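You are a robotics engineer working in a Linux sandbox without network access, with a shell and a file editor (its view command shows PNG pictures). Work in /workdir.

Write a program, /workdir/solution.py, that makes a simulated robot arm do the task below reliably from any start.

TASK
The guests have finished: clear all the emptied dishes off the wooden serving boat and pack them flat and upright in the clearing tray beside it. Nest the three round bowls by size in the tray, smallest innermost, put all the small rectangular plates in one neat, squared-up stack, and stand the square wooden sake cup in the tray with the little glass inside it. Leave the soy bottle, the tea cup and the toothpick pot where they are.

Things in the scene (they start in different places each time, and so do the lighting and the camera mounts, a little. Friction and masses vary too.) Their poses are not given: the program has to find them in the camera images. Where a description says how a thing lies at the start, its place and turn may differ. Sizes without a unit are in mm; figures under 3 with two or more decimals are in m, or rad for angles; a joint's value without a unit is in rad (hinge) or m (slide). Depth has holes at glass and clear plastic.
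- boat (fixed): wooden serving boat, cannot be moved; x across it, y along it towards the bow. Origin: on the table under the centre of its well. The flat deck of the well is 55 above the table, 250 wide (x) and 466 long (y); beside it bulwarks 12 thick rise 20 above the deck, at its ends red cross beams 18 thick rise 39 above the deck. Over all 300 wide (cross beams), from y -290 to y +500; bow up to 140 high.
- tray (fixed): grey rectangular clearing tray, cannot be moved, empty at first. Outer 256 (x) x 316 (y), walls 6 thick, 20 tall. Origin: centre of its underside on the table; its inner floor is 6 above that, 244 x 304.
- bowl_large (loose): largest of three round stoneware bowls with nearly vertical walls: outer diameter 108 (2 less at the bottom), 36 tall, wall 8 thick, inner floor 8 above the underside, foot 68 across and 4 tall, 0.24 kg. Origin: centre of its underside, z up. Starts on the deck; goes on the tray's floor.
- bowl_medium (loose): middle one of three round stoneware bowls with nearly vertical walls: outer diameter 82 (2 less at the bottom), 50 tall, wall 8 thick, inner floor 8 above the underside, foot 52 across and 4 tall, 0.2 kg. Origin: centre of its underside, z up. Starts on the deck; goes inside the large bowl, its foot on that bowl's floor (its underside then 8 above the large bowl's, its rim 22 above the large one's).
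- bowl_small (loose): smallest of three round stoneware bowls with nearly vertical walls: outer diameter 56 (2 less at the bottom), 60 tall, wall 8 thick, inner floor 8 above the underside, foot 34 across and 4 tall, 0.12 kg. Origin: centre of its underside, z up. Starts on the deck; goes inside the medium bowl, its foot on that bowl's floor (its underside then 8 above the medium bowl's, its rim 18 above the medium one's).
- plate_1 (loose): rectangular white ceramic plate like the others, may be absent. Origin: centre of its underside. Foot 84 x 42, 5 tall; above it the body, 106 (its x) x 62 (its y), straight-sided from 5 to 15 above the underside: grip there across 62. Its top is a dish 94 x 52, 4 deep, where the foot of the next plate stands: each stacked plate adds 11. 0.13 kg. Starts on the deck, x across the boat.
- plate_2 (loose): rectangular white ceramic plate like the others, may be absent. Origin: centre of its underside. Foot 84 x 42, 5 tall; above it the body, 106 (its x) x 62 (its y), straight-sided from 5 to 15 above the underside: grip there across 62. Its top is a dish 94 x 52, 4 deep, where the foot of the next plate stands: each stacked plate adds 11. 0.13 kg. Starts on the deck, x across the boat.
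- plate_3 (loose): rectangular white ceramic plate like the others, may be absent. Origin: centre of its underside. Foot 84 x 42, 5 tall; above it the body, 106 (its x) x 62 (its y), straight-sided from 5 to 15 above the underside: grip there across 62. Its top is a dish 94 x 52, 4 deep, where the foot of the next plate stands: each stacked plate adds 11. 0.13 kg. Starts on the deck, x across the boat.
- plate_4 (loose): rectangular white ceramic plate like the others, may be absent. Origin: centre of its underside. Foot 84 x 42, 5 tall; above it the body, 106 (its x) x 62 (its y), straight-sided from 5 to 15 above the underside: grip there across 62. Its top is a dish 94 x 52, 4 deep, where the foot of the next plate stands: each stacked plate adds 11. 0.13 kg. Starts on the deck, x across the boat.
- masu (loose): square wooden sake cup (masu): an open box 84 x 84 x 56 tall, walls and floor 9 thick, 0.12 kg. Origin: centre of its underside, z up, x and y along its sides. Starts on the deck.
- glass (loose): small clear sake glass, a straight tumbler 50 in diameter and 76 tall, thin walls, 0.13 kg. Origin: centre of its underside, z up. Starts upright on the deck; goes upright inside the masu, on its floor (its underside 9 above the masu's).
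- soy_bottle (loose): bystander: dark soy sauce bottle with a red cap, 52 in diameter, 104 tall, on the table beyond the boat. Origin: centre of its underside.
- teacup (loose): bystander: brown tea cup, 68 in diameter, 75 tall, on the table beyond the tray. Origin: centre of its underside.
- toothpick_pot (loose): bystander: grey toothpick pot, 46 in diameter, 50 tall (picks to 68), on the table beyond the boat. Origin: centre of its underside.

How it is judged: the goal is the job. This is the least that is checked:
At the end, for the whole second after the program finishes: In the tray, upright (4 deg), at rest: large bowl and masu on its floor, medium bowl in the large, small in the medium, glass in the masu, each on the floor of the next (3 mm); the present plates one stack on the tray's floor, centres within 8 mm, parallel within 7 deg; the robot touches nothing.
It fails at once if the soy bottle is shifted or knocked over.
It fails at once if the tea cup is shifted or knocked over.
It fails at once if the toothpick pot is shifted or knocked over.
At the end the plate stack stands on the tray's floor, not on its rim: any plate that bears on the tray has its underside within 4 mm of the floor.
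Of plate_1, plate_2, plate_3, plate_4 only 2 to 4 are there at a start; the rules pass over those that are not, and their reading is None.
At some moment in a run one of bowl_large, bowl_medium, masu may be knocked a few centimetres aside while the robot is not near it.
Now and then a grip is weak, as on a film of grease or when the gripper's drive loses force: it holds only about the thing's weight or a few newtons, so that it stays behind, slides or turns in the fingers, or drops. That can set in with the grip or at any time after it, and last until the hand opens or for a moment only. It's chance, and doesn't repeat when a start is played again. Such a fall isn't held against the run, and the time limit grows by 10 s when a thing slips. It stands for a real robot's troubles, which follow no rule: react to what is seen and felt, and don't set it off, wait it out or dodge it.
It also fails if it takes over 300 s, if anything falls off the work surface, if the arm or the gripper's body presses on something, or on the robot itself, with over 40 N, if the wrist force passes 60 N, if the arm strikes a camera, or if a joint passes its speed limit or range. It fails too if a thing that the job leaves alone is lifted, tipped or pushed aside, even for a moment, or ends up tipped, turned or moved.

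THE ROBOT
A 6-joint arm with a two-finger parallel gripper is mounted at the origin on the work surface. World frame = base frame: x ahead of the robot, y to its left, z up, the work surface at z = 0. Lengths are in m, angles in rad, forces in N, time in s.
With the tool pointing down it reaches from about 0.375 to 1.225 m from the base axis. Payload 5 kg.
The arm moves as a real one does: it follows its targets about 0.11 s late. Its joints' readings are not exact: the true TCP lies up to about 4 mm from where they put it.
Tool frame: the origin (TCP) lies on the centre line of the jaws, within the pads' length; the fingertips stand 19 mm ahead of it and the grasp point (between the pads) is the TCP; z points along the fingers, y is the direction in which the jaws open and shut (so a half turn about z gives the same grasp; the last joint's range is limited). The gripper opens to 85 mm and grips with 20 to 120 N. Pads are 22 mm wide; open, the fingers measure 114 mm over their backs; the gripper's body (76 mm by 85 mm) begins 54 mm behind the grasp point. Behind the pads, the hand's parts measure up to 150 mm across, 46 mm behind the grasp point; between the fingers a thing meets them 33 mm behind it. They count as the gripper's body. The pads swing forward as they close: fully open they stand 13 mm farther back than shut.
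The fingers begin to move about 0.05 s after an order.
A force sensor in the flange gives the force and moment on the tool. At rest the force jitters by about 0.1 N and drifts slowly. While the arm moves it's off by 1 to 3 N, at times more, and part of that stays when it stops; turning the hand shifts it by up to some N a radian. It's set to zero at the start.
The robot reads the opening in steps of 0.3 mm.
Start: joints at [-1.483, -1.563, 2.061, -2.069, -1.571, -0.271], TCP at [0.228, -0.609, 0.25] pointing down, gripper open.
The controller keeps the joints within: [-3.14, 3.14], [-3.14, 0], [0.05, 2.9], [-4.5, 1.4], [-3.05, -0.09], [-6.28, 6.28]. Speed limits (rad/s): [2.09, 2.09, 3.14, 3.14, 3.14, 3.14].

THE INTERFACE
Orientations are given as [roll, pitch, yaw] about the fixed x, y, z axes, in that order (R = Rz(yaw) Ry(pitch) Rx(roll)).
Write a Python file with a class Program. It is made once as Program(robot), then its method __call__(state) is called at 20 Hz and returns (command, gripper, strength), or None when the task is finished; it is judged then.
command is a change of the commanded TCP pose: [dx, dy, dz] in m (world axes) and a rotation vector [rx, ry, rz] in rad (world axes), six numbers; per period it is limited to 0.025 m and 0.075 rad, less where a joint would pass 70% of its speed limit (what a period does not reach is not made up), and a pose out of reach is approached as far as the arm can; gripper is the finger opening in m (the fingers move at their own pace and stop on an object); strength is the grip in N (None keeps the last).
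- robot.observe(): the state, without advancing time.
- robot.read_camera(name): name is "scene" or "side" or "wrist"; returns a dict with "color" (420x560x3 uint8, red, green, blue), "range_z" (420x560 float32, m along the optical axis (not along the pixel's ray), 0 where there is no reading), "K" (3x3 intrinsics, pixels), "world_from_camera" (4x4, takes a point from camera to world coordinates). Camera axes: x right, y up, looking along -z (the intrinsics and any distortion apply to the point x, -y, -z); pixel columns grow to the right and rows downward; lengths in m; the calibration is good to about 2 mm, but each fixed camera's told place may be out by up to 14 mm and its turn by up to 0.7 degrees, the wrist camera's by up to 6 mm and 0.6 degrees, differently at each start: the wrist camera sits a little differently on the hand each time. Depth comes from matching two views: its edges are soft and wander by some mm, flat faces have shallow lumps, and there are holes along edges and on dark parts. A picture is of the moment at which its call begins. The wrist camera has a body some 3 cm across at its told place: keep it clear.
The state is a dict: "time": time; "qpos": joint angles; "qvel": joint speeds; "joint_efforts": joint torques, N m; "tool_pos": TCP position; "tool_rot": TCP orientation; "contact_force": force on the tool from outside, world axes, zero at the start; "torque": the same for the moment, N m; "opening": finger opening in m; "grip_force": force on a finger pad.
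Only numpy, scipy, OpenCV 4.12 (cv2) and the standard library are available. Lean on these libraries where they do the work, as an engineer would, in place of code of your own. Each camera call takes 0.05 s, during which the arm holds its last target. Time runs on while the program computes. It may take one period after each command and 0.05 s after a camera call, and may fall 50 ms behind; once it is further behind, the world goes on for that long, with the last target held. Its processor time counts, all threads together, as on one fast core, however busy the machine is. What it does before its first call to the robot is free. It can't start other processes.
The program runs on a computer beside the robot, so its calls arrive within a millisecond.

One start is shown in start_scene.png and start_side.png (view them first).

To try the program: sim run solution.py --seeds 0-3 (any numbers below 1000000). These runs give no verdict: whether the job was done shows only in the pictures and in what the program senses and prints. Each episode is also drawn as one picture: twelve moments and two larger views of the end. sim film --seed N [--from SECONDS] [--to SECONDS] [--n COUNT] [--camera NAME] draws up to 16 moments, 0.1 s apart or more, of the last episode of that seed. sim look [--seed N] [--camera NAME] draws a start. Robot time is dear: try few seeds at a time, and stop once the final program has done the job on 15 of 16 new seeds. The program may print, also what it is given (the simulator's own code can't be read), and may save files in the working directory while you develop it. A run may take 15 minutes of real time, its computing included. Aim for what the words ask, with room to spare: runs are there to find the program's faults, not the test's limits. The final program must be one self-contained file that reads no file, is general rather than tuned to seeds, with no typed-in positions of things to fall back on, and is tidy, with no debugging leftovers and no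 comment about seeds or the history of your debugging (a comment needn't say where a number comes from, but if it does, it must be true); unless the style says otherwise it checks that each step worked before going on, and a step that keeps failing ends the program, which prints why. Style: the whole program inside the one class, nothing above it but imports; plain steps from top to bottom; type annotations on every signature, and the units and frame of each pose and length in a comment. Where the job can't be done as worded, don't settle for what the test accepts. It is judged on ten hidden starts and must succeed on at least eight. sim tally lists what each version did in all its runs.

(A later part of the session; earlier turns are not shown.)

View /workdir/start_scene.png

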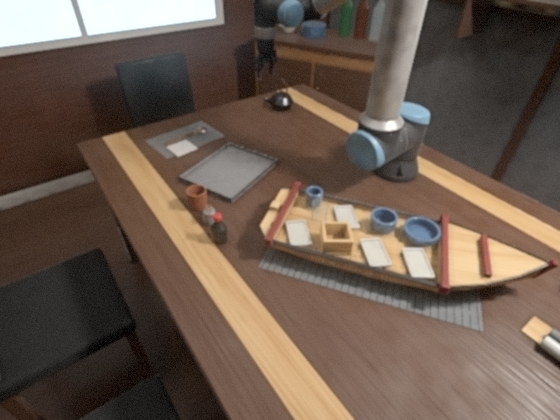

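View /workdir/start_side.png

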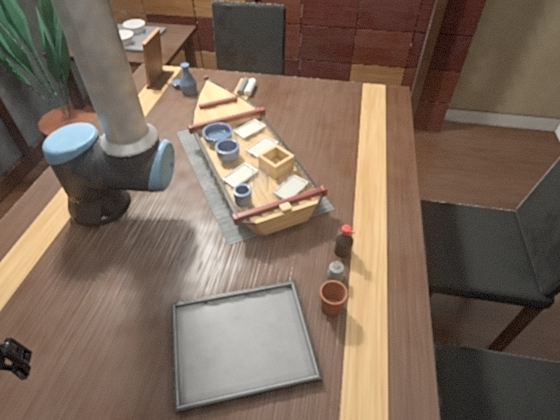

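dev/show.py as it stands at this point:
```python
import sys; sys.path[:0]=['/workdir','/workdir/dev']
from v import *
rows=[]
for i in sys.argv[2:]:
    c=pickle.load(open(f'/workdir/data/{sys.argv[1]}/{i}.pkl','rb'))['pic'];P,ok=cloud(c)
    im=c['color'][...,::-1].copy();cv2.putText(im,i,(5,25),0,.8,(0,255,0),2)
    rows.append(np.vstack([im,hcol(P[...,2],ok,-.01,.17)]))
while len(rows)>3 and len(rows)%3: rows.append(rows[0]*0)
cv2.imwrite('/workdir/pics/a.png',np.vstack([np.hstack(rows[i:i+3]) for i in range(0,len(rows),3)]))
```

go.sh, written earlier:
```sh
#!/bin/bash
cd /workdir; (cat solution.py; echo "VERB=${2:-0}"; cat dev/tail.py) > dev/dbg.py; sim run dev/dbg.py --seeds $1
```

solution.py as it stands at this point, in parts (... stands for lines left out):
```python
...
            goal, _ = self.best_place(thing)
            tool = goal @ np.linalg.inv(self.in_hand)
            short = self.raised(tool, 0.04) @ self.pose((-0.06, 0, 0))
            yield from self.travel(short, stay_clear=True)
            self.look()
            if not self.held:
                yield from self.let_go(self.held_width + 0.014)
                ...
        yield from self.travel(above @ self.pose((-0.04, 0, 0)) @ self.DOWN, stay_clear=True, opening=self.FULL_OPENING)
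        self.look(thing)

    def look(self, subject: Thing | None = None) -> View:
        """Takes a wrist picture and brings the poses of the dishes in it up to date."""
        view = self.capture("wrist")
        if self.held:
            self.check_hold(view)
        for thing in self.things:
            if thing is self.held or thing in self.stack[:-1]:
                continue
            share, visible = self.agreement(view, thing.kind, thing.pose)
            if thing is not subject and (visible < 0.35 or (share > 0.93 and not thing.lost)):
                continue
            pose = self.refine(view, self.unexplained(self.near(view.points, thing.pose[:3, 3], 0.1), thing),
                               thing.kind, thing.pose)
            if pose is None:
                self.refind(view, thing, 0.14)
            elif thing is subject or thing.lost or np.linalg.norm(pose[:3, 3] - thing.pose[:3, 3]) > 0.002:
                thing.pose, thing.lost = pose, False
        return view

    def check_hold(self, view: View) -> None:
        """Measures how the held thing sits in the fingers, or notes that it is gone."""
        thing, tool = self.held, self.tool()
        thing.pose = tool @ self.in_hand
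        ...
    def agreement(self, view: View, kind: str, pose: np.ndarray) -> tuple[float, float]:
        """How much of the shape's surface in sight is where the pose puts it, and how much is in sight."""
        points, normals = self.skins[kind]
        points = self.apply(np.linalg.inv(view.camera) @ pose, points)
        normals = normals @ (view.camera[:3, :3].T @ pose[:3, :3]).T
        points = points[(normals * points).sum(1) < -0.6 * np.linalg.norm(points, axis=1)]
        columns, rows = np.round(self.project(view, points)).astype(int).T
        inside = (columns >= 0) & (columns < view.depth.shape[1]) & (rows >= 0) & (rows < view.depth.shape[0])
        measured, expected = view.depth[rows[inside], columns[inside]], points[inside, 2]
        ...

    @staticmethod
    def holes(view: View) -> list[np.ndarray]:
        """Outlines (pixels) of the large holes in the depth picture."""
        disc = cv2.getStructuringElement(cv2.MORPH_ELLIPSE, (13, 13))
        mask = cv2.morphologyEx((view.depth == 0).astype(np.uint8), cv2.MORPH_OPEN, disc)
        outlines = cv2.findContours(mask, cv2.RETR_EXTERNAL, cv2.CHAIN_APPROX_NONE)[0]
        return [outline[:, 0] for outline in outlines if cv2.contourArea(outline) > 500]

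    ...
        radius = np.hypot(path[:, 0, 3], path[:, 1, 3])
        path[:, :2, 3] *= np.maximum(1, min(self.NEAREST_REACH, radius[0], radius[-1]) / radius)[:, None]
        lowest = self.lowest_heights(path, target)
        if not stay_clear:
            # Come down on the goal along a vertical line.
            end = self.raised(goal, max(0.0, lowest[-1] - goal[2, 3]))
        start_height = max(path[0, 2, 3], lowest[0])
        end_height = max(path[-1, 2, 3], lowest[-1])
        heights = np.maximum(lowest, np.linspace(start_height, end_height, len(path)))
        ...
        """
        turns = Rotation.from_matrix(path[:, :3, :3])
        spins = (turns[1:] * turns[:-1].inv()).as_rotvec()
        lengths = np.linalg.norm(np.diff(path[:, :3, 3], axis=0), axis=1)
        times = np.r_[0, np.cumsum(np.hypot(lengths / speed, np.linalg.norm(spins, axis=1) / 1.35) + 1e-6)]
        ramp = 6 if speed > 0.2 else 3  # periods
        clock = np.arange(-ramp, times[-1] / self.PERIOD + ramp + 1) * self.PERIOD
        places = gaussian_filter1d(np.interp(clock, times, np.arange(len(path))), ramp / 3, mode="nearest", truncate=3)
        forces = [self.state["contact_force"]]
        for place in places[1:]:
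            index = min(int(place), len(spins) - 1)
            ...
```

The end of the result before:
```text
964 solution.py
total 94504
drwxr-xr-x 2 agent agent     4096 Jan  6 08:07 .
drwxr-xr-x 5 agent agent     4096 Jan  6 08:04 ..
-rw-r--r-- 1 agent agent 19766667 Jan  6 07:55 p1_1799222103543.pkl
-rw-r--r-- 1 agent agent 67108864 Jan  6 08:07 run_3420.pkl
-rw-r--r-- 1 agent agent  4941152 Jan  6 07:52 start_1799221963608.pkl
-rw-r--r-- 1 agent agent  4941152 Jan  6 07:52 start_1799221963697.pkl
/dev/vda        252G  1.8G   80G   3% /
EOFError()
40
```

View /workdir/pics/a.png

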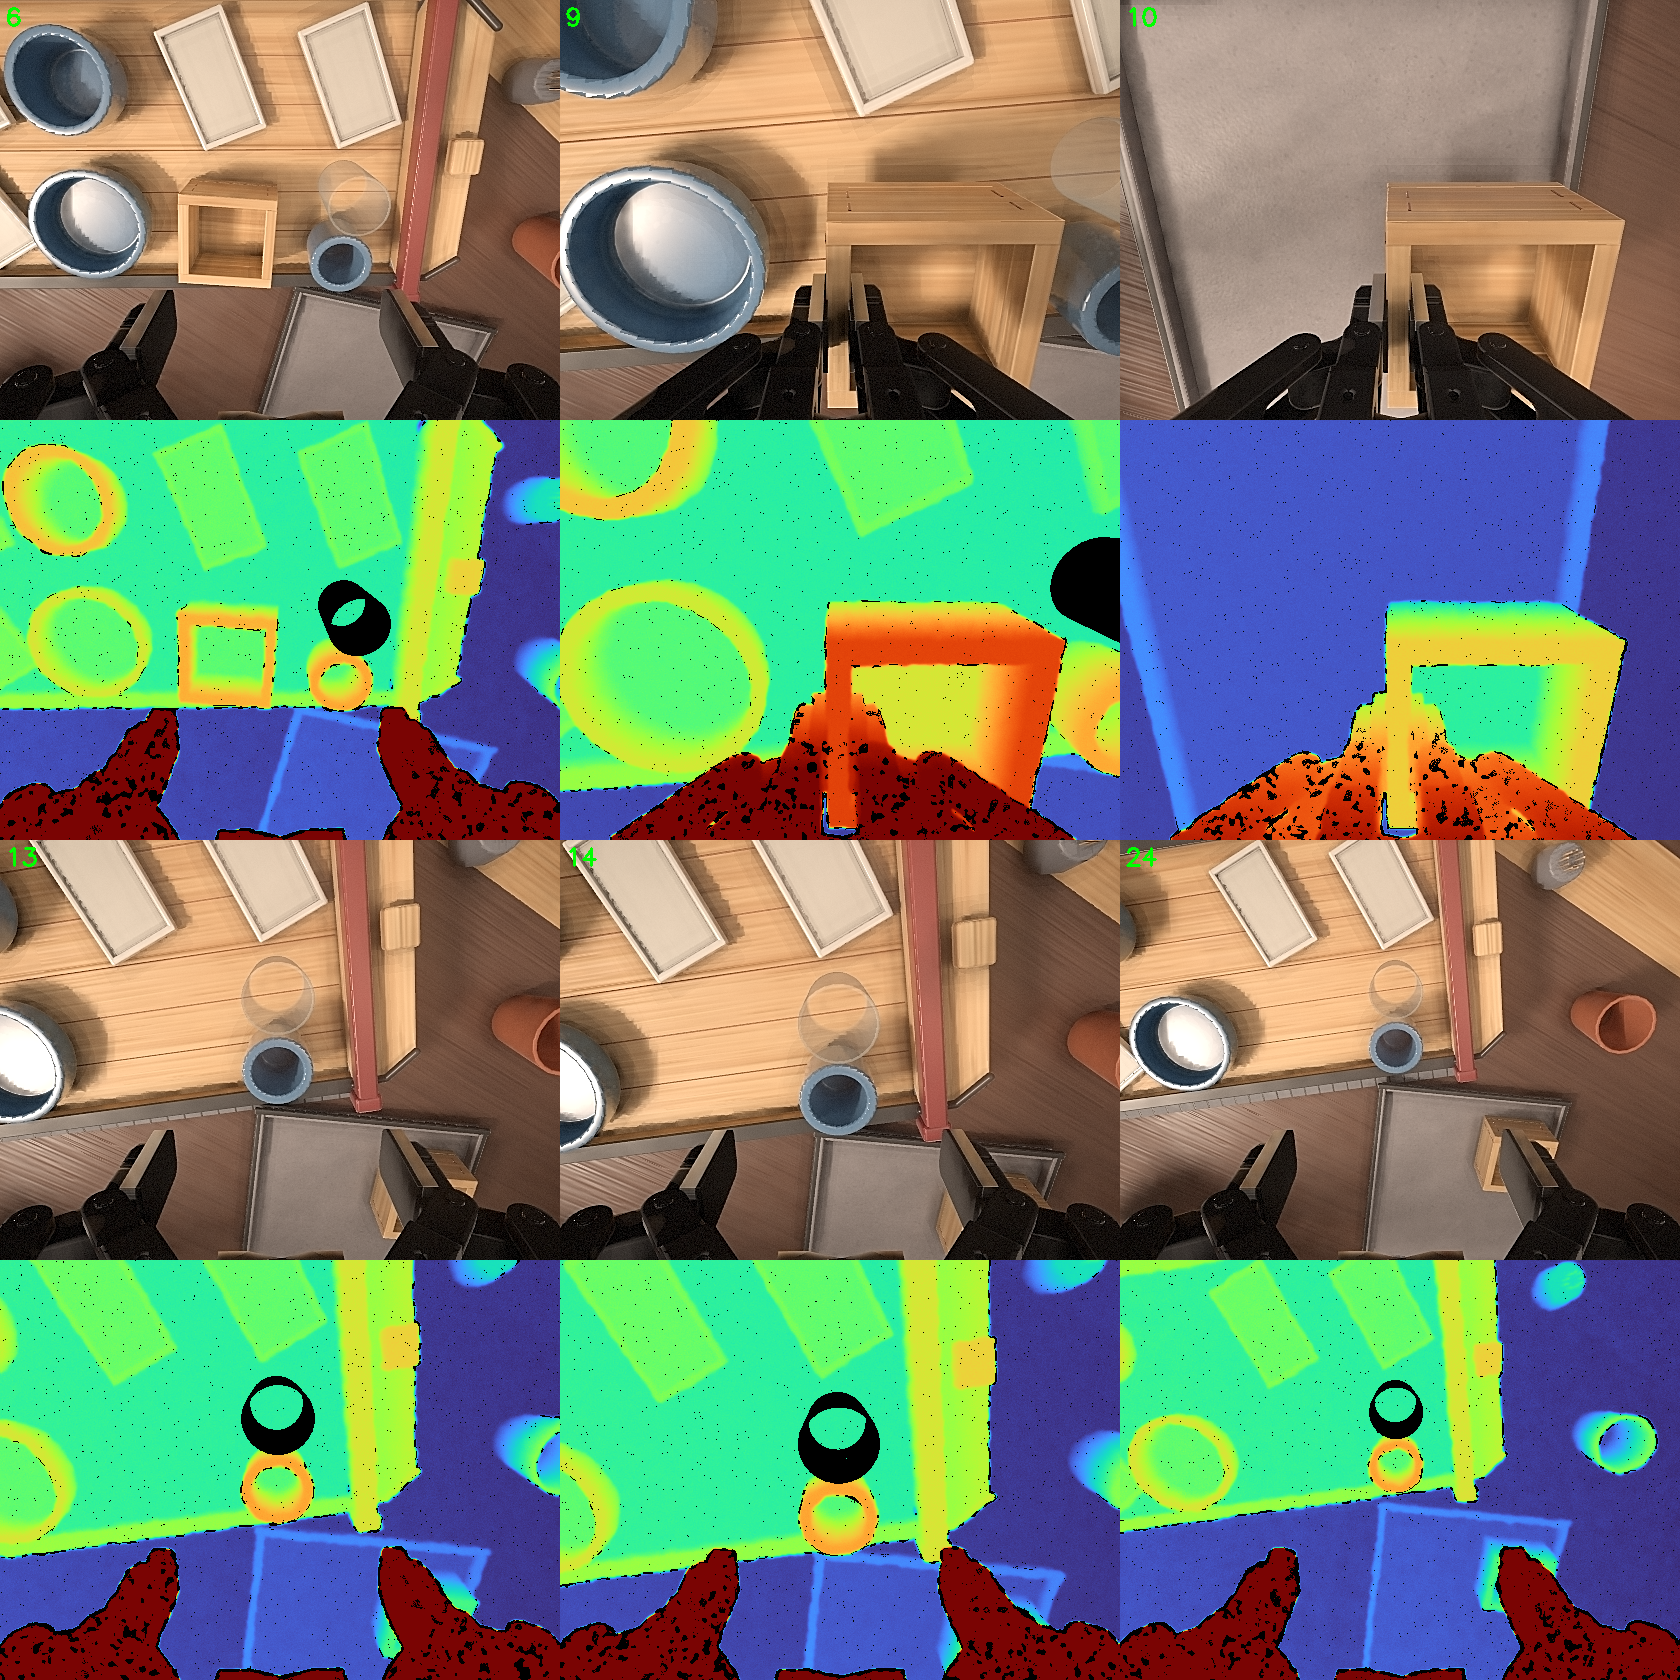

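```bash
cd /workdir; cat > dev/ed.py <<'E'
s=open('/workdir/solution.py').read()
def rep(a,b):
    global s
    assert s.count(a)==1,(s.count(a),a); s=s.replace(a,b)
def between(a,b,new):
    global s
    assert s.count(a)==1,(s.count(a),a); i=s.index(a); j=s.index(b,i); s=s[:i]+new+s[j:]
def save(): open('/workdir/solution.py','w').write(s)
E
python3 - <<'E'
exec(open('dev/ed.py').read())
rep('''        """Outlines (pixels) of the large holes in the depth picture."""
        disc = cv2.getStructuringElement(cv2.MORPH_ELLIPSE, (13, 13))
        mask = cv2.morphologyEx((view.depth == 0).astype(np.uint8), cv2.MORPH_OPEN, disc)
''','''        """Outlines (pixels) of the large holes in the depth picture; seen end-on, the glass leaves a ring."""
        mask = (view.depth == 0).astype(np.uint8)
        cv2.drawContours(mask, cv2.findContours(mask, cv2.RETR_EXTERNAL, cv2.CHAIN_APPROX_SIMPLE)[0], -1, 1, cv2.FILLED)
        mask = cv2.morphologyEx(mask, cv2.MORPH_OPEN, cv2.getStructuringElement(cv2.MORPH_ELLIPSE, (13, 13)))
''')
rep('''        points = self.apply(np.linalg.inv(view.camera) @ pose, points)
        normals = normals @ (view.camera[:3, :3].T @ pose[:3, :3]).T
        points = points[(normals * points).sum(1) < -0.6 * np.linalg.norm(points, axis=1)]
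''','''        sight = points - (np.linalg.inv(pose) @ view.camera)[:3, 3]
        facing = (normals * sight).sum(1) < -0.6 * np.linalg.norm(sight, axis=1)
        wall = points[:, 2] > 2 * self.SHAPES[kind].floor
        points = self.apply(np.linalg.inv(view.camera) @ pose, points[wall if kind == "glass" else facing])
''')
between('''    def look(self, subject''','''    def check_hold''','''    def look(self, subject: Thing | None = None) -> View:
        """Takes a wrist picture. Measures the subject and the held thing, and any other dish that has moved."""
        view = self.capture("wrist")
        if self.held:
            self.check_hold(view)
        for thing in self.things:
            if thing is self.held or thing in self.stack[:-1]:
                continue
            share, visible = self.agreement(view, thing.kind, thing.pose)
            if thing is not subject and (visible < 0.4 or (share > 0.7 and not thing.lost)):
                continue
            points = self.unexplained(self.near(view.points, thing.pose[:3, 3], 0.1), thing)
            pose = self.refine(view, points, thing.kind, thing.pose)
            if pose is None:
                self.refind(view, thing, 0.14)
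            elif not self.held or thing.lost or np.linalg.norm(pose[:3, 3] - thing.pose[:3, 3]) > 0.0025:
                # Past a held thing the view is poorer than the last one, so only a real shift counts.
                thing.pose, thing.lost = pose, False
        return view

''')
rep('''            yield from self.travel(short, stay_clear=True)
            self.look()''','''            yield from self.travel(short, stay_clear=True)
            self.look(base)''')
rep('''        if not stay_clear:
            # Come down on the goal along a vertical line.
            end = self.raised(goal, max(0.0, lowest[-1] - goal[2, 3]))
''','')
between('''        lengths = np.linalg.norm(np.diff''','''        forces = [self''','''        shifts = np.diff(path[:, :3, 3], axis=0) / (speed, speed, min(speed, 0.2))
        times = np.r_[0, np.cumsum(np.linalg.norm(np.c_[shifts, spins / 1.4], axis=1) + 1e-6)]
        ramp = 6 if speed > 0.2 else 3  # periods
        clock = np.clip(np.arange(-ramp, times[-1] / self.PERIOD + ramp + 1) * self.PERIOD, 0, times[-1])
        places = np.interp(gaussian_filter1d(clock, ramp / 3, mode="nearest", truncate=3), times, np.arange(len(path)))
''')
save()
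E
dev/go.sh 1 1
```

```text
seed 1: ran (146.77 s, 4.78 s of it while the program computed)
  peaks (forces smoothed over 0.04 s; joint_speed as a share of its limit): {'wrist_N': 42.72, 'joint_speed': 0.52}
  printed:
    ID 3420
      11.1 s     feel True at 8.0 above limit
      12.7 s  hand_eye [ 2.    3.76  2.   -0.12  0.07  0.  ] tray 403.5 -235.3 -0.8 -66.2 0.4
      20.1 s  on the deck: masu, glass, bowl_large, bowl_medium, plate, plate, plate, plate, bowl_small
      21.7 s     look[8] masu* moved [ 1.2  0.4 -0. ] lost=False now 529.5 64.2 54.1 33.6 0.6
      25.3 s     hold[9] masu d=[0.2 0.1 0.3] tilt 0.4 w 7.9 F 59 
      27.9 s     hold[10] masu d=[-0.   0.1  0. ] tilt 0.4 w 7.9 F 59 
      29.0 s     hold[11] masu d=[ 0.  -0.1 -0. ] tilt 0.4 w 7.9 F 59 
      31.3 s     feel True at 3.1 above limit
      33.6 s     look[12] masu* moved [ 0.6 -0.1  0.2] lost=False now 503.8 -262.8 5.1 24.0 0.5
      33.6 s  masu: packed
      35.2 s     look[13] glass* moved [ 2.3 -0.8  0. ] lost=False now 628.7 1.5 54.3 0.0 0.0
      38.7 s     look[14] glass moved [  0.1  -0.4 -25.8] lost=False now 628.7 1.2 54.3 0.0 0.0
      40.2 s  glass: it stayed behind or slipped out on lifting
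      41.3 s     look[15] glass* moved [-0.4  0.3  0. ] lost=False now 628.2 1.4 54.3 0.0 0.0
      44.7 s     hold[16] glass d=[0.4 0.5 0.5] tilt 0.1 w 47.6 F 62 
      47.1 s     hold[17] glass d=[ 0.1 -0.  -0. ] tilt 0.1 w 47.6 F 62 
      47.1 s     look[17] masu* moved [0. 0. 0.] lost=False now 503.8 -262.8 5.1 24.0 0.5
      48.2 s     hold[18] glass d=[-0.1  0.1 -0.1] tilt 0.3 w 47.6 F 62 
      51.0 s     feel True at 2.7 above limit
      53.4 s     look[19] glass* moved [-0.2  0.4 -0. ] lost=False now 503.8 -262.6 13.8 -6.0 0.0
      53.4 s  glass: packed
      55.3 s     look[20] bowl_large* moved [ 0.7  0.  -0.9] lost=False now 456.6 171.2 54.0 -0.0 0.5
      58.8 s     hold[21] bowl_large d=[-0.4  3.   1.4] tilt 1.4 w 8.7 F 56 
      58.8 s     look[21] bowl_medium moved [0. 0. 0.] lost=True now 556.7 240.7 54.6 -0.0 0.4
      61.3 s     hold[22] bowl_large d=[ 0.2 -0.2 -0. ] tilt 1.3 w 8.7 F 56 
      62.6 s     hold[23] bowl_large d=[-0.2  0.1  0. ] tilt 1.3 w 8.7 F 56 
      65.1 s     feel True at 2.1 above limit
      67.4 s     look[24] bowl_large* moved [-0.7  2.3  0.6] lost=False now 453.9 -150.5 5.3 38.8 0.6
      67.4 s  bowl_large: packed
      69.3 s     look[25] bowl_medium* moved [-31.9  56.8   0. ] lost=False now 524.8 297.4 54.6 0.0 0.1
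      70.3 s     look[26] bowl_medium* moved [-3.1  1.  -0.4] lost=False now 521.6 298.5 54.3 0.0 0.6
      73.6 s     hold[27] bowl_medium d=[ 0.6 -1.5  0.9] tilt 1.0 w 7.9 F 57 
      76.5 s     hold[28] bowl_medium d=[ 0.1 -0.   0. ] tilt 0.9 w 7.9 F 57 
      76.5 s     look[28] bowl_large* moved [0. 0. 0.] lost=False now 453.9 -150.5 5.3 38.8 0.6
      77.6 s     hold[29] bowl_medium d=[-0.1 -0.1  0. ] tilt 0.9 w 7.9 F 57 
      80.2 s     feel True at 2.4 above limit
      82.5 s     look[30] bowl_medium* moved [-0.2  1.3  0.6] lost=False now 453.9 -149.4 13.3 -6.2 0.6
      82.5 s  bowl_medium: packed
      83.8 s     look[31] bowl_small* moved [0.3 2.1 0.5] lost=False now 577.2 -25.2 54.3 0.0 0.7
      87.1 s     hold[32] bowl_small d=[-2.1  1.7  0.3] tilt 1.6 w 52.8 F 63 
      88.9 s     hold[33] bowl_small d=[ 0.  -0.3 -0.1] tilt 1.5 w 52.8 F 63 
      88.9 s     look[33] bowl_medium* moved [0. 0. 0.] lost=False now 453.9 -149.4 13.3 -6.2 0.6
      90.0 s     hold[34] bowl_small d=[-0.1  0.3  0. ] tilt 1.6 w 52.8 F 63 
      92.8 s     feel True at 2.5 above limit
      95.1 s     look[35] bowl_small* moved [2.1 1.7 0.4] lost=False now 456.1 -148.0 21.2 -6.2 0.5
      95.1 s  bowl_small: packed
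      96.8 s     look[36] plate* moved [2.  1.  1.3] lost=False now 705.0 60.4 54.4 59.8 0.4
     100.5 s     hold[37] plate d=[-0.8  0.6  0.3] tilt 0.5 w 60.1 F 65 
     103.9 s     hold[38] plate d=[ 0.1 -0.2 -0. ] tilt 0.5 w 60.1 F 65 
     105.0 s     hold[39] plate d=[-0.1  0.   0. ] tilt 0.5 w 60.1 F 65 
     107.3 s     feel True at 2.8 above limit
     109.6 s     look[40] plate* moved [0.  1.2 0.6] lost=False now 330.6 -266.9 5.5 114.3 0.4
     109.6 s  plate: packed
     111.9 s     look[41] plate* moved [1.3 0.3 0.3] lost=False now 629.2 154.2 54.2 58.3 0.5
     115.1 s     hold[42] plate d=[-0.3  0.6  0.2] tilt 0.5 w 60.1 F 65 
     118.4 s     hold[43] plate d=[ 0.  0. -0.] tilt 0.5 w 60.1 F 65 
     118.4 s     look[43] plate* moved [0. 0. 0.] lost=False now 330.6 -266.9 5.5 114.3 0.4
     119.5 s     hold[44] plate d=[ 0.1 -0.3  0. ] tilt 0.5 w 60.1 F 65 
     121.8 s     feel True at 2.4 above limit
     124.2 s     look[45] plate* moved [0.3 1.5 0.5] lost=False now 331.1 -265.7 16.4 114.2 0.4
     124.2 s  plate: packed
     124.2 s     room plate 3.3
     124.2 s     room plate 3.3
     126.5 s     look[46] plate moved [-12.5  15.5  -1.5] lost=False now 475.0 353.3 54.1 40.7 0.8
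     126.5 s     look[46] plate* moved [ 1.6 -2.3 -1.8] lost=False now 389.7 261.4 54.2 67.8 0.5
     130.6 s     hold[47] plate d=[0.3 0.6 0.5] tilt 0.5 w 60.1 F 65 
     134.0 s     hold[48] plate d=[ 0.2 -0.1  0. ] tilt 0.6 w 60.1 F 65 
     134.0 s     look[48] plate* moved [0. 0. 0.] lost=False now 331.1 -265.7 16.4 114.2 0.4
     135.1 s     hold[49] plate d=[-0.1  0.2 -0. ] tilt 0.5 w 60.1 F 65 
     137.4 s     feel True at 2.5 above limit
     139.7 s     look[50] plate* moved [-0.   1.   0.5] lost=False now 331.2 -264.9 27.4 114.2 0.4
     139.7 s  plate: packed
     139.7 s     room plate -4.3
     139.7 s     room plate -4.3
     142.4 s     look[51] plate* moved [-0.9  0.  -0. ] lost=False now 474.1 353.4 54.1 40.9 0.6
     142.4 s     room plate -3.6
     142.4 s  plate: no room for the fingers
     142.4 s     room plate -3.6
     142.4 s     room plate -3.6
     143.2 s     look[52] plate* moved [ 0.3 -0.2 -0. ] lost=False now 474.4 353.1 54.1 41.2 0.5
     143.2 s     room plate -4.1
     143.2 s  plate: no room for the fingers
     143.2 s     room plate -4.1
     143.2 s     room plate -4.1
     143.9 s     look[53] plate* moved [-0.2  0.1 -0. ] lost=False now 474.2 353.2 54.0 41.5 0.6
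     143.9 s     room plate -3.6
     143.9 s  plate: no room for the fingers
     143.9 s     room plate -3.6
     143.9 s     room plate -3.6
     144.7 s     look[54] plate* moved [ 0.2 -0.1 -0. ] lost=False now 474.3 353.1 54.0 41.3 0.5
     144.7 s     room plate -4.2
     144.7 s  plate: no room for the fingers
     144.7 s     room plate -4.2
     144.7 s     room plate -4.2
     145.4 s     look[55] plate* moved [ 0.1 -0.1  0. ] lost=False now 474.5 353.0 54.1 41.7 0.5
     145.4 s     room plate -4.1
     145.4 s  plate: no room for the fingers
     145.4 s  giving up: plate failed 5 times, last: no room for the fingers
    masu 65.6 80.7 6.3 90.2 0.1
    glass 65.3 80.8 15.0 60.2 0.4
    bowl_large -57.2 80.4 5.6 105.0 0.2
    bowl_medium -58.3 80.8 13.6 60.0 0.2
    plate -509.9 302.7 50.9 107.8 0.5
    plate -1.6 -78.4 17.4 -179.6 0.1
    plate -2.3 -78.0 28.4 -179.6 0.1
    plate -0.7 -79.4 6.4 -179.6 0.1
    bowl_small -58.8 83.5 21.5 60.0 0.3
seed 1 drawn, picture: /workdir/pics/film_6_1.png
1 run
```

View /workdir/pics/film_6_1.png

```bash
cd /workdir; python3 dev/show.py 3420 21 32 35 37 46 51; python3 - <<'E'
import pickle,numpy as np
np.set_printoptions(precision=2,suppress=True,linewidth=160)
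T=pickle.load(open('data/3420/trace.pkl','rb'))['trace']
T[:,1:4]*=1000;T[:,10]*=1000
F=np.linalg.norm(T[:,4:7],axis=1)
print([(round(T[i,0],1),round(F[i])) for i in range(1,len(F)-1) if F[i]>15 and F[i]>=F[i-1] and F[i]>F[i+1]])
for a,b in((10.7,11.3),(36.9,39),(49,51.8),(106.3,108)): print(T[(T[:,0]>a)&(T[:,0]<b)][:,[0,3,4,5,6,10,11,12]])
E
```

View /workdir/pics/a.png

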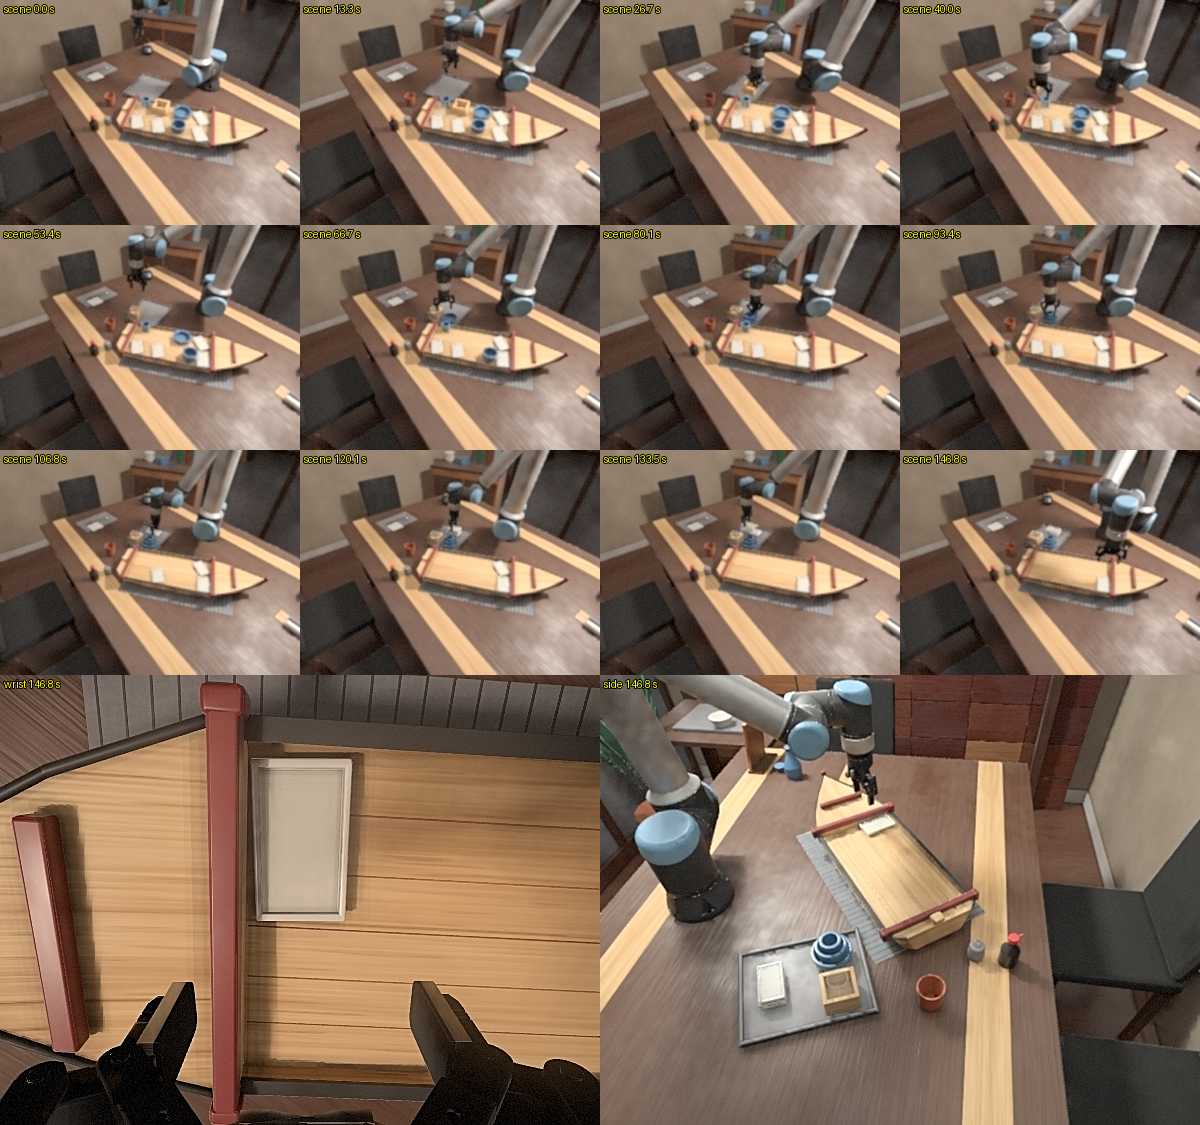

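```text
[(np.float64(6.4), 15), (np.float64(6.6), 16), (np.float64(6.8), 15), (np.float64(7.8), 16), (np.float64(8.0), 16), (np.float64(8.2), 16), (np.float64(8.3), 16), (np.float64(8.6), 16), (np.float64(11.0), 59), (np.float64(11.6), 16), (np.float64(11.9), 15), (np.float64(12.2), 15), (np.float64(13.2), 15), (np.float64(31.2), 26), (np.float64(50.9), 23), (np.float64(60.7), 15), (np.float64(61.9), 16), (np.float64(65.0), 18), (np.float64(69.0), 16), (np.float64(69.8), 15), (np.float64(69.9), 16), (np.float64(73.2), 15), (np.float64(74.0), 16), (np.float64(74.1), 16), (np.float64(74.3), 15), (np.float64(74.5), 15), (np.float64(74.8), 15), (np.float64(75.0), 17), (np.float64(75.1), 15), (np.float64(75.4), 15), (np.float64(75.7), 15), (np.float64(75.8), 15), (np.float64(75.9), 16), (np.float64(76.0), 16), (np.float64(77.4), 15), (np.float64(80.1), 30), (np.float64(81.7), 15), (np.float64(81.9), 16), (np.float64(83.4), 15), (np.float64(86.2), 21), (np.float64(86.4), 16), (np.float64(87.6), 16), (np.float64(87.8), 15), (np.float64(88.0), 16), (np.float64(92.7), 24), (np.float64(102.1), 16), (np.float64(102.4), 15), (np.float64(102.6), 16), (np.float64(102.8), 15), (np.float64(103.1), 15), (np.float64(103.5), 15), (np.float64(104.6), 15), (np.float64(107.0), 15), (np.float64(107.2), 41), (np.float64(107.8), 15), (np.float64(108.7), 16), (np.float64(109.0), 16), (np.float64(109.5), 15), (np.float64(109.6), 15), (np.float64(110.6), 16), (np.float64(110.8), 15), (np.float64(111.4), 16), (np.float64(114.3), 16), (np.float64(115.8), 15), (np.float64(116.2), 15), (np.float64(116.9), 15), (np.float64(117.1), 15), (np.float64(117.2), 16), (np.float64(117.4), 16), (np.float64(117.8), 16), (np.float64(118.0), 15), (np.float64(119.2), 16), (np.float64(121.6), 15), (np.float64(121.8), 42), (np.float64(123.5), 16), (np.float64(125.0), 16), (np.float64(125.4), 16), (np.float64(126.0), 17), (np.float64(127.3), 15), (np.float64(129.7), 22), (np.float64(129.8), 19), (np.float64(131.2),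 16), (np.float64(131.3), 15), (np.float64(131.4), 16), (np.float64(131.8), 16), (np.float64(131.9), 16), (np.float64(132.1), 16), (np.float64(132.2), 15), (np.float64(132.8), 15), (np.float64(133.0), 16), (np.float64(133.1), 17), (np.float64(133.4), 16), (np.float64(134.8), 16), (np.float64(135.0), 16), (np.float64(137.3), 40), (np.float64(138.2), 16), (np.float64(139.3), 15), (np.float64(140.5), 16), (np.float64(140.7), 15)]
[[ 10.75  12.44  -8.4   11.62   0.35  84.86   0.     0.  ]
 [ 10.8   12.1   -8.94  11.48   0.38  84.86   0.     0.  ]
 [ 10.85  11.75  -8.85  11.76   0.59  84.86   0.     0.  ]
 [ 10.9   11.4   -8.5   11.73   2.74  85.14   1.1    0.  ]
 [ 10.95  11.16 -16.99  20.47  27.82  85.14  13.6    0.  ]
 [ 11.    11.05 -23.84  27.08  46.96  85.14  23.42   0.  ]
 [ 11.05  11.18 -18.11  20.27  25.15  85.14  12.35   0.  ]
 [ 11.1   11.27 -13.87  15.4   12.26  85.14   5.85   0.  ]
 [ 11.15  11.3  -12.72  14.6    8.63  85.14   4.37   0.  ]
 [ 11.2   11.32 -11.91  14.13   7.71  85.14   3.76   0.  ]
 [ 11.25  11.38 -10.67  13.02   4.61  85.14   2.19   0.  ]]
[[ 36.92 146.1   -0.11  10.38   0.44  66.1    0.     0.  ]
 [ 36.97 143.59   0.37  11.64   1.41  66.1    0.     0.  ]
 [ 37.02 141.09   0.79  10.54   1.16  66.1    0.     0.  ]
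 [ 37.07 138.59   0.47  11.06   0.43  66.1    0.     0.  ]
 [ 37.12 136.09   0.42  11.05  -0.3   66.1    0.     0.  ]
 [ 37.17 133.6    0.95  11.71   0.55  66.1    0.     0.  ]
 [ 37.22 131.13   0.96  10.52   0.12  66.1    0.     0.  ]
 [ 37.27 128.81   0.07  11.41   0.69  66.1    0.     0.  ]
 [ 37.32 126.87   0.58  11.63   0.07  66.1    0.     0.  ]
 [ 37.37 125.54   0.9   12.12   0.43  66.1    0.     0.  ]
 [ 37.42 124.81   1.04  11.53   0.45  66.1    0.     0.  ]
 [ 37.47 124.5    0.66  10.93   0.56  66.1    0.     0.  ]
 [ 37.52 124.39   0.71  10.96   0.5   66.1    0.     0.  ]
 [ 37.57 124.35   0.91  11.05   0.19  66.1    0.     0.  ]
 [ 37.62 124.34   1.03  11.21   0.42  66.1    0.     0.  ]
 [ 37.67 124.34   0.94  10.96   0.22  60.11   0.     0.  ]
 [ 37.72 124.35   1.1   11.36   0.01  52.77   0.     0.  ]
 [ 37.77 124.77  -0.79  12.16   6.96  48.42  60.74   0.  ]
 [ 37.82 124.77  -0.72  11.15   7.21  48.42  60.71   0.  ]
 [ 37.87 124.78  -0.94  10.99   6.97  48.42  60.69   0.  ]
 [ 37.92 124.77  -0.15  11.41   2.18  47.87  48.21   1.  ]
 [ 37.97 124.68   0.7   10.9    3.2   47.87  47.88   1.  ]
 [ 38.02 124.7    0.96  10.77  -0.77  48.42  10.59   1.  ]
 [ 38.07 125.39   0.46  11.18  -1.94  48.42   8.32   1.  ]
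 [ 38.12 127.52  -0.24  10.95  -1.25  48.42   7.58   1.  ]
 [ 38.17 131.29   1.17  10.98  -1.72  48.42   6.91   1.  ]
 [ 38.22 136.27   1.27  10.67  -2.01  48.42   6.14   1.  ]
 [ 38.27 141.72   1.83  11.02  -0.65  48.42   5.22   1.  ]
 [ 38.32 146.79  -0.32  10.48   0.73  48.14   3.37   1.  ]
 [ 38.37 150.61   0.79  10.35   1.67  40.8    0.     1.  ]
 [ 38.42 152.83   0.7   11.48   0.52  32.91   0.     0.  ]
 [ 38.47 153.82   0.32  11.14   0.04  25.02   0.     0.  ]
 [ 38.52 154.19   1.12  10.98  -0.16  16.86   0.     0.  ]
 [ 38.57 154.32   0.97  10.55  -0.28   8.7    0.     0.  ]
 [ 38.62 154.33   0.75  11.29  -0.5    1.09   0.     0.  ]
 [ 38.67 154.33   0.84  11.14  -0.43   0.     0.     0.  ]
 [ 38.77 154.33   0.85  11.08   0.1    0.     0.     0.  ]
 [ 38.82 154.33   0.66  10.8   -0.11   5.98   0.     0.  ]
 [ 38.87 154.32   0.75  11.23  -0.64  13.33   0.     0.  ]
 [ 38.92 154.32   0.66  11.13  -0.38  20.67   0.     0.  ]
 [ 38.97 154.32   0.79  10.64  -0.11  28.29   0.     0.  ]]
[[ 49.02 143.27   1.55   9.89  -0.57  47.6   62.1    1.  ]
 [ 49.07 139.98   1.56   9.29   0.24  47.6   62.1    1.  ]
 [ 49.12 136.55   1.98   9.82  -0.82  47.6   62.1    1.  ]
 [ 49.17 133.08   1.48   9.98  -0.6   47.6   62.1    1.  ]
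 [ 49.22 129.57   1.75  10.21  -0.76  47.6   62.1    1.  ]
 [ 49.27 126.08   1.32  10.3   -0.35  47.6   62.1    1.  ]
 [ 49.32 122.56   1.66   9.85  -0.77  47.6   62.1    1.  ]
 [ 49.37 119.05   1.25  10.14  -1.06  47.6   62.1    1.  ]
 [ 49.42 115.54   1.53  10.17  -0.99  47.6   62.1    1.  ]
 [ 49.47 112.06   0.65  10.15  -1.17  47.6   62.1    1.  ]
 [ 49.52 108.57   1.27   9.45  -0.44  47.6   62.1    1.  ]
 [ 49.57 105.08   1.24  10.89  -0.06  47.6   62.1    1.  ]
 [ 49.62 101.58   0.1   10.27  -0.68  47.6   62.1    1.  ]
 [ 49.67  98.16   0.53   9.24  -2.15  47.6   62.1    1.  ]
 [ 49.72  94.98   1.74   9.34  -0.68  47.6   62.1    1.  ]
 [ 49.77  92.3    1.03   9.6   -1.11  47.6   62.1    1.  ]
 [ 49.82  90.5    0.89  10.64  -0.62  47.6   62.1    1.  ]
 [ 49.87  89.53   1.31  10.37  -0.39  47.6   62.1    1.  ]
 [ 49.92  89.11   1.37  10.18  -0.44  47.6   62.1    1.  ]
 [ 49.97  88.95   1.26  10.39  -0.28  47.6   62.1    1.  ]
 [ 50.02  88.9    1.1   10.34  -0.55  47.6   62.1    1.  ]
 [ 50.07  88.89   1.09  10.51  -0.42  47.6   62.1    1.  ]
 [ 50.12  88.78   0.97   9.8   -0.57  47.6   62.1    1.  ]
 [ 50.17  88.57   1.14  10.17  -0.27  47.6   62.1    1.  ]
 [ 50.22  88.31   1.18  10.28  -0.59  47.6   62.1    1.  ]
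 [ 50.27  88.02   1.2   10.08  -0.66  47.6   62.1    1.  ]
 [ 50.32  87.72   1.08  10.48  -0.5   47.6   62.1    1.  ]
 [ 50.37  87.42   1.2   10.32   0.09  47.6   62.1    1.  ]
 [ 50.42  87.11   1.37  10.05  -0.07  47.6   62.1    1.  ]
 [ 50.47  86.83   1.11  10.19   0.12  47.6   62.1    1.  ]
 [ 50.52  86.53   1.04  10.11  -0.04  47.6   62.1    1.  ]
 [ 50.57  86.22   1.    10.18   0.32  47.6   62.1    1.  ]
 [ 50.62  85.93   1.38   9.81  -0.24  47.6   62.1    1.  ]
 [ 50.67  85.62   1.22  10.02  -0.06  47.6   62.1    1.  ]
 [ 50.72  85.33   1.04  10.48  -0.22  47.6   62.1    1.  ]
 [ 50.77  85.03   1.05  10.04  -0.24  47.6   62.1    1.  ]
 [ 50.82  84.72   1.51  10.12  -0.31  47.6   62.1    1.  ]
 [ 50.87  84.5    0.26  12.99   8.82  47.6   63.05   1.  ]
 [ 50.92  84.43  -2.76  15.7   16.11  47.6   63.94   1.  ]
 [ 50.97  84.53  -0.29  12.3    6.48  47.6   62.77   1.  ]
 [ 51.02  84.61   1.08  10.88   1.54  47.6   62.2    1.  ]
 [ 51.07  84.62   1.11  10.79   0.62  47.6   62.09   0.  ]
 [ 51.12  84.64   1.11  10.64   0.41  53.31   0.     0.  ]
 [ 51.17  84.66   1.49  10.67   1.    59.02   0.     0.  ]
 [ 51.22  84.67   1.49  10.4    0.71  59.57   0.     0.  ]
 [ 51.27  84.67   0.91  10.42   0.63  59.57   0.     0.  ]
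 [ 51.32  84.66   1.53  10.34   1.17  59.57   0.     0.  ]
 [ 51.37  84.67   1.36  10.33   0.83  59.57   0.     0.  ]
 [ 51.42  84.69   1.68  10.59   0.48  59.57   0.     0.  ]
 [ 51.47  84.9    1.09  10.68   0.11  59.57   0.     0.  ]
 [ 51.52  85.96   1.29   9.76  -0.3   59.57   0.     0.  ]
 [ 51.57  88.7    1.3    9.87  -1.39  59.57   0.     0.  ]
 [ 51.62  93.42   0.52  10.56  -0.5   59.57   0.     0.  ]
 [ 51.67  99.56   0.77  10.27  -1.12  59.57   0.     0.  ]
 [ 51.72 106.08   1.46  10.87   0.21  59.57   0.     0.  ]
 [ 51.77 111.83   1.26  11.31   0.72  59.57   0.     0.  ]]
[[106.33  29.32  -8.76  11.44  -1.06  60.11  65.16   1.  ]
 [106.38  29.21  -8.57  10.91  -0.86  60.11  65.16   1.  ]
 [106.42  29.    -9.28  11.46  -0.61  60.11  65.16   1.  ]
 [106.47  28.75  -9.2   10.74  -0.74  60.11  65.16   1.  ]
 [106.53  28.46  -8.65  10.6   -0.59  60.11  65.16   1.  ]
 [106.58  28.16  -8.95  11.46  -0.56  60.11  65.16   1.  ]
 [106.62  27.86  -8.99  11.34  -0.47  60.11  65.16   1.  ]
 [106.67  27.56  -9.14  11.25  -0.63  60.11  65.16   1.  ]
 [106.72  27.27  -8.89  10.63  -0.75  60.11  65.16   1.  ]
 [106.78  26.96  -9.25  11.16  -1.19  60.11  65.17   1.  ]
 [106.83  26.66  -9.44  11.04  -0.72  60.11  65.16   1.  ]
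 [106.88  26.37  -9.5   11.18  -0.65  60.11  65.16   1.  ]
 [106.92  26.06  -9.27  11.21  -0.51  60.11  65.16   1.  ]
 [106.97  25.77  -8.98  12.12  -0.91  60.11  65.16   1.  ]
 [107.03  25.47  -9.39  11.07  -0.41  60.11  65.16   1.  ]
 [107.08  25.17  -9.06  11.18   1.48  60.11  65.4    1.  ]
 [107.12  24.99 -14.02  18.5   22.99  60.11  67.72   1.  ]
 [107.17  24.94 -15.22  21.4   31.39  60.11  68.61   1.  ]
 [107.22  25.06 -10.98  15.05  12.73  60.11  66.59   1.  ]
 [107.28  25.15  -8.34  11.68   3.23  60.11  65.5    1.  ]
 [107.33  25.19  -8.19  10.93   1.5   60.11  65.39   0.  ]
 [107.38  25.15  -9.06  11.52   0.63  66.1    0.     0.  ]
 [107.42  25.14  -9.14  11.02   0.56  71.54   0.     0.  ]
 [107.47  25.14  -8.83  11.55   0.73  72.08   0.     0.  ]
 [107.53  25.14  -9.27  11.14   0.7   72.08   0.     0.  ]
 [107.58  25.15  -8.83  11.04   0.46  72.08   0.     0.  ]
 [107.62  25.15  -8.83  11.78   0.38  72.08   0.     0.  ]
 [107.67  25.17  -8.71  11.07   0.83  72.08   0.     0.  ]
 [107.72  25.4   -8.93  11.11  -0.27  72.08   0.     0.  ]
 [107.78  26.48  -8.72  10.37  -1.25  72.08   0.     0.  ]
 [107.83  29.25  -9.56  11.6   -1.43  72.08   0.     0.  ]
 [107.88  33.98  -9.2   10.36  -0.79  72.08   0.     0.  ]
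 [107.92  40.07  -8.62  10.11  -0.61  72.08   0.     0.  ]
 [107.97  46.55  -8.82  10.73   0.37  72.08   0.     0.  ]]
```

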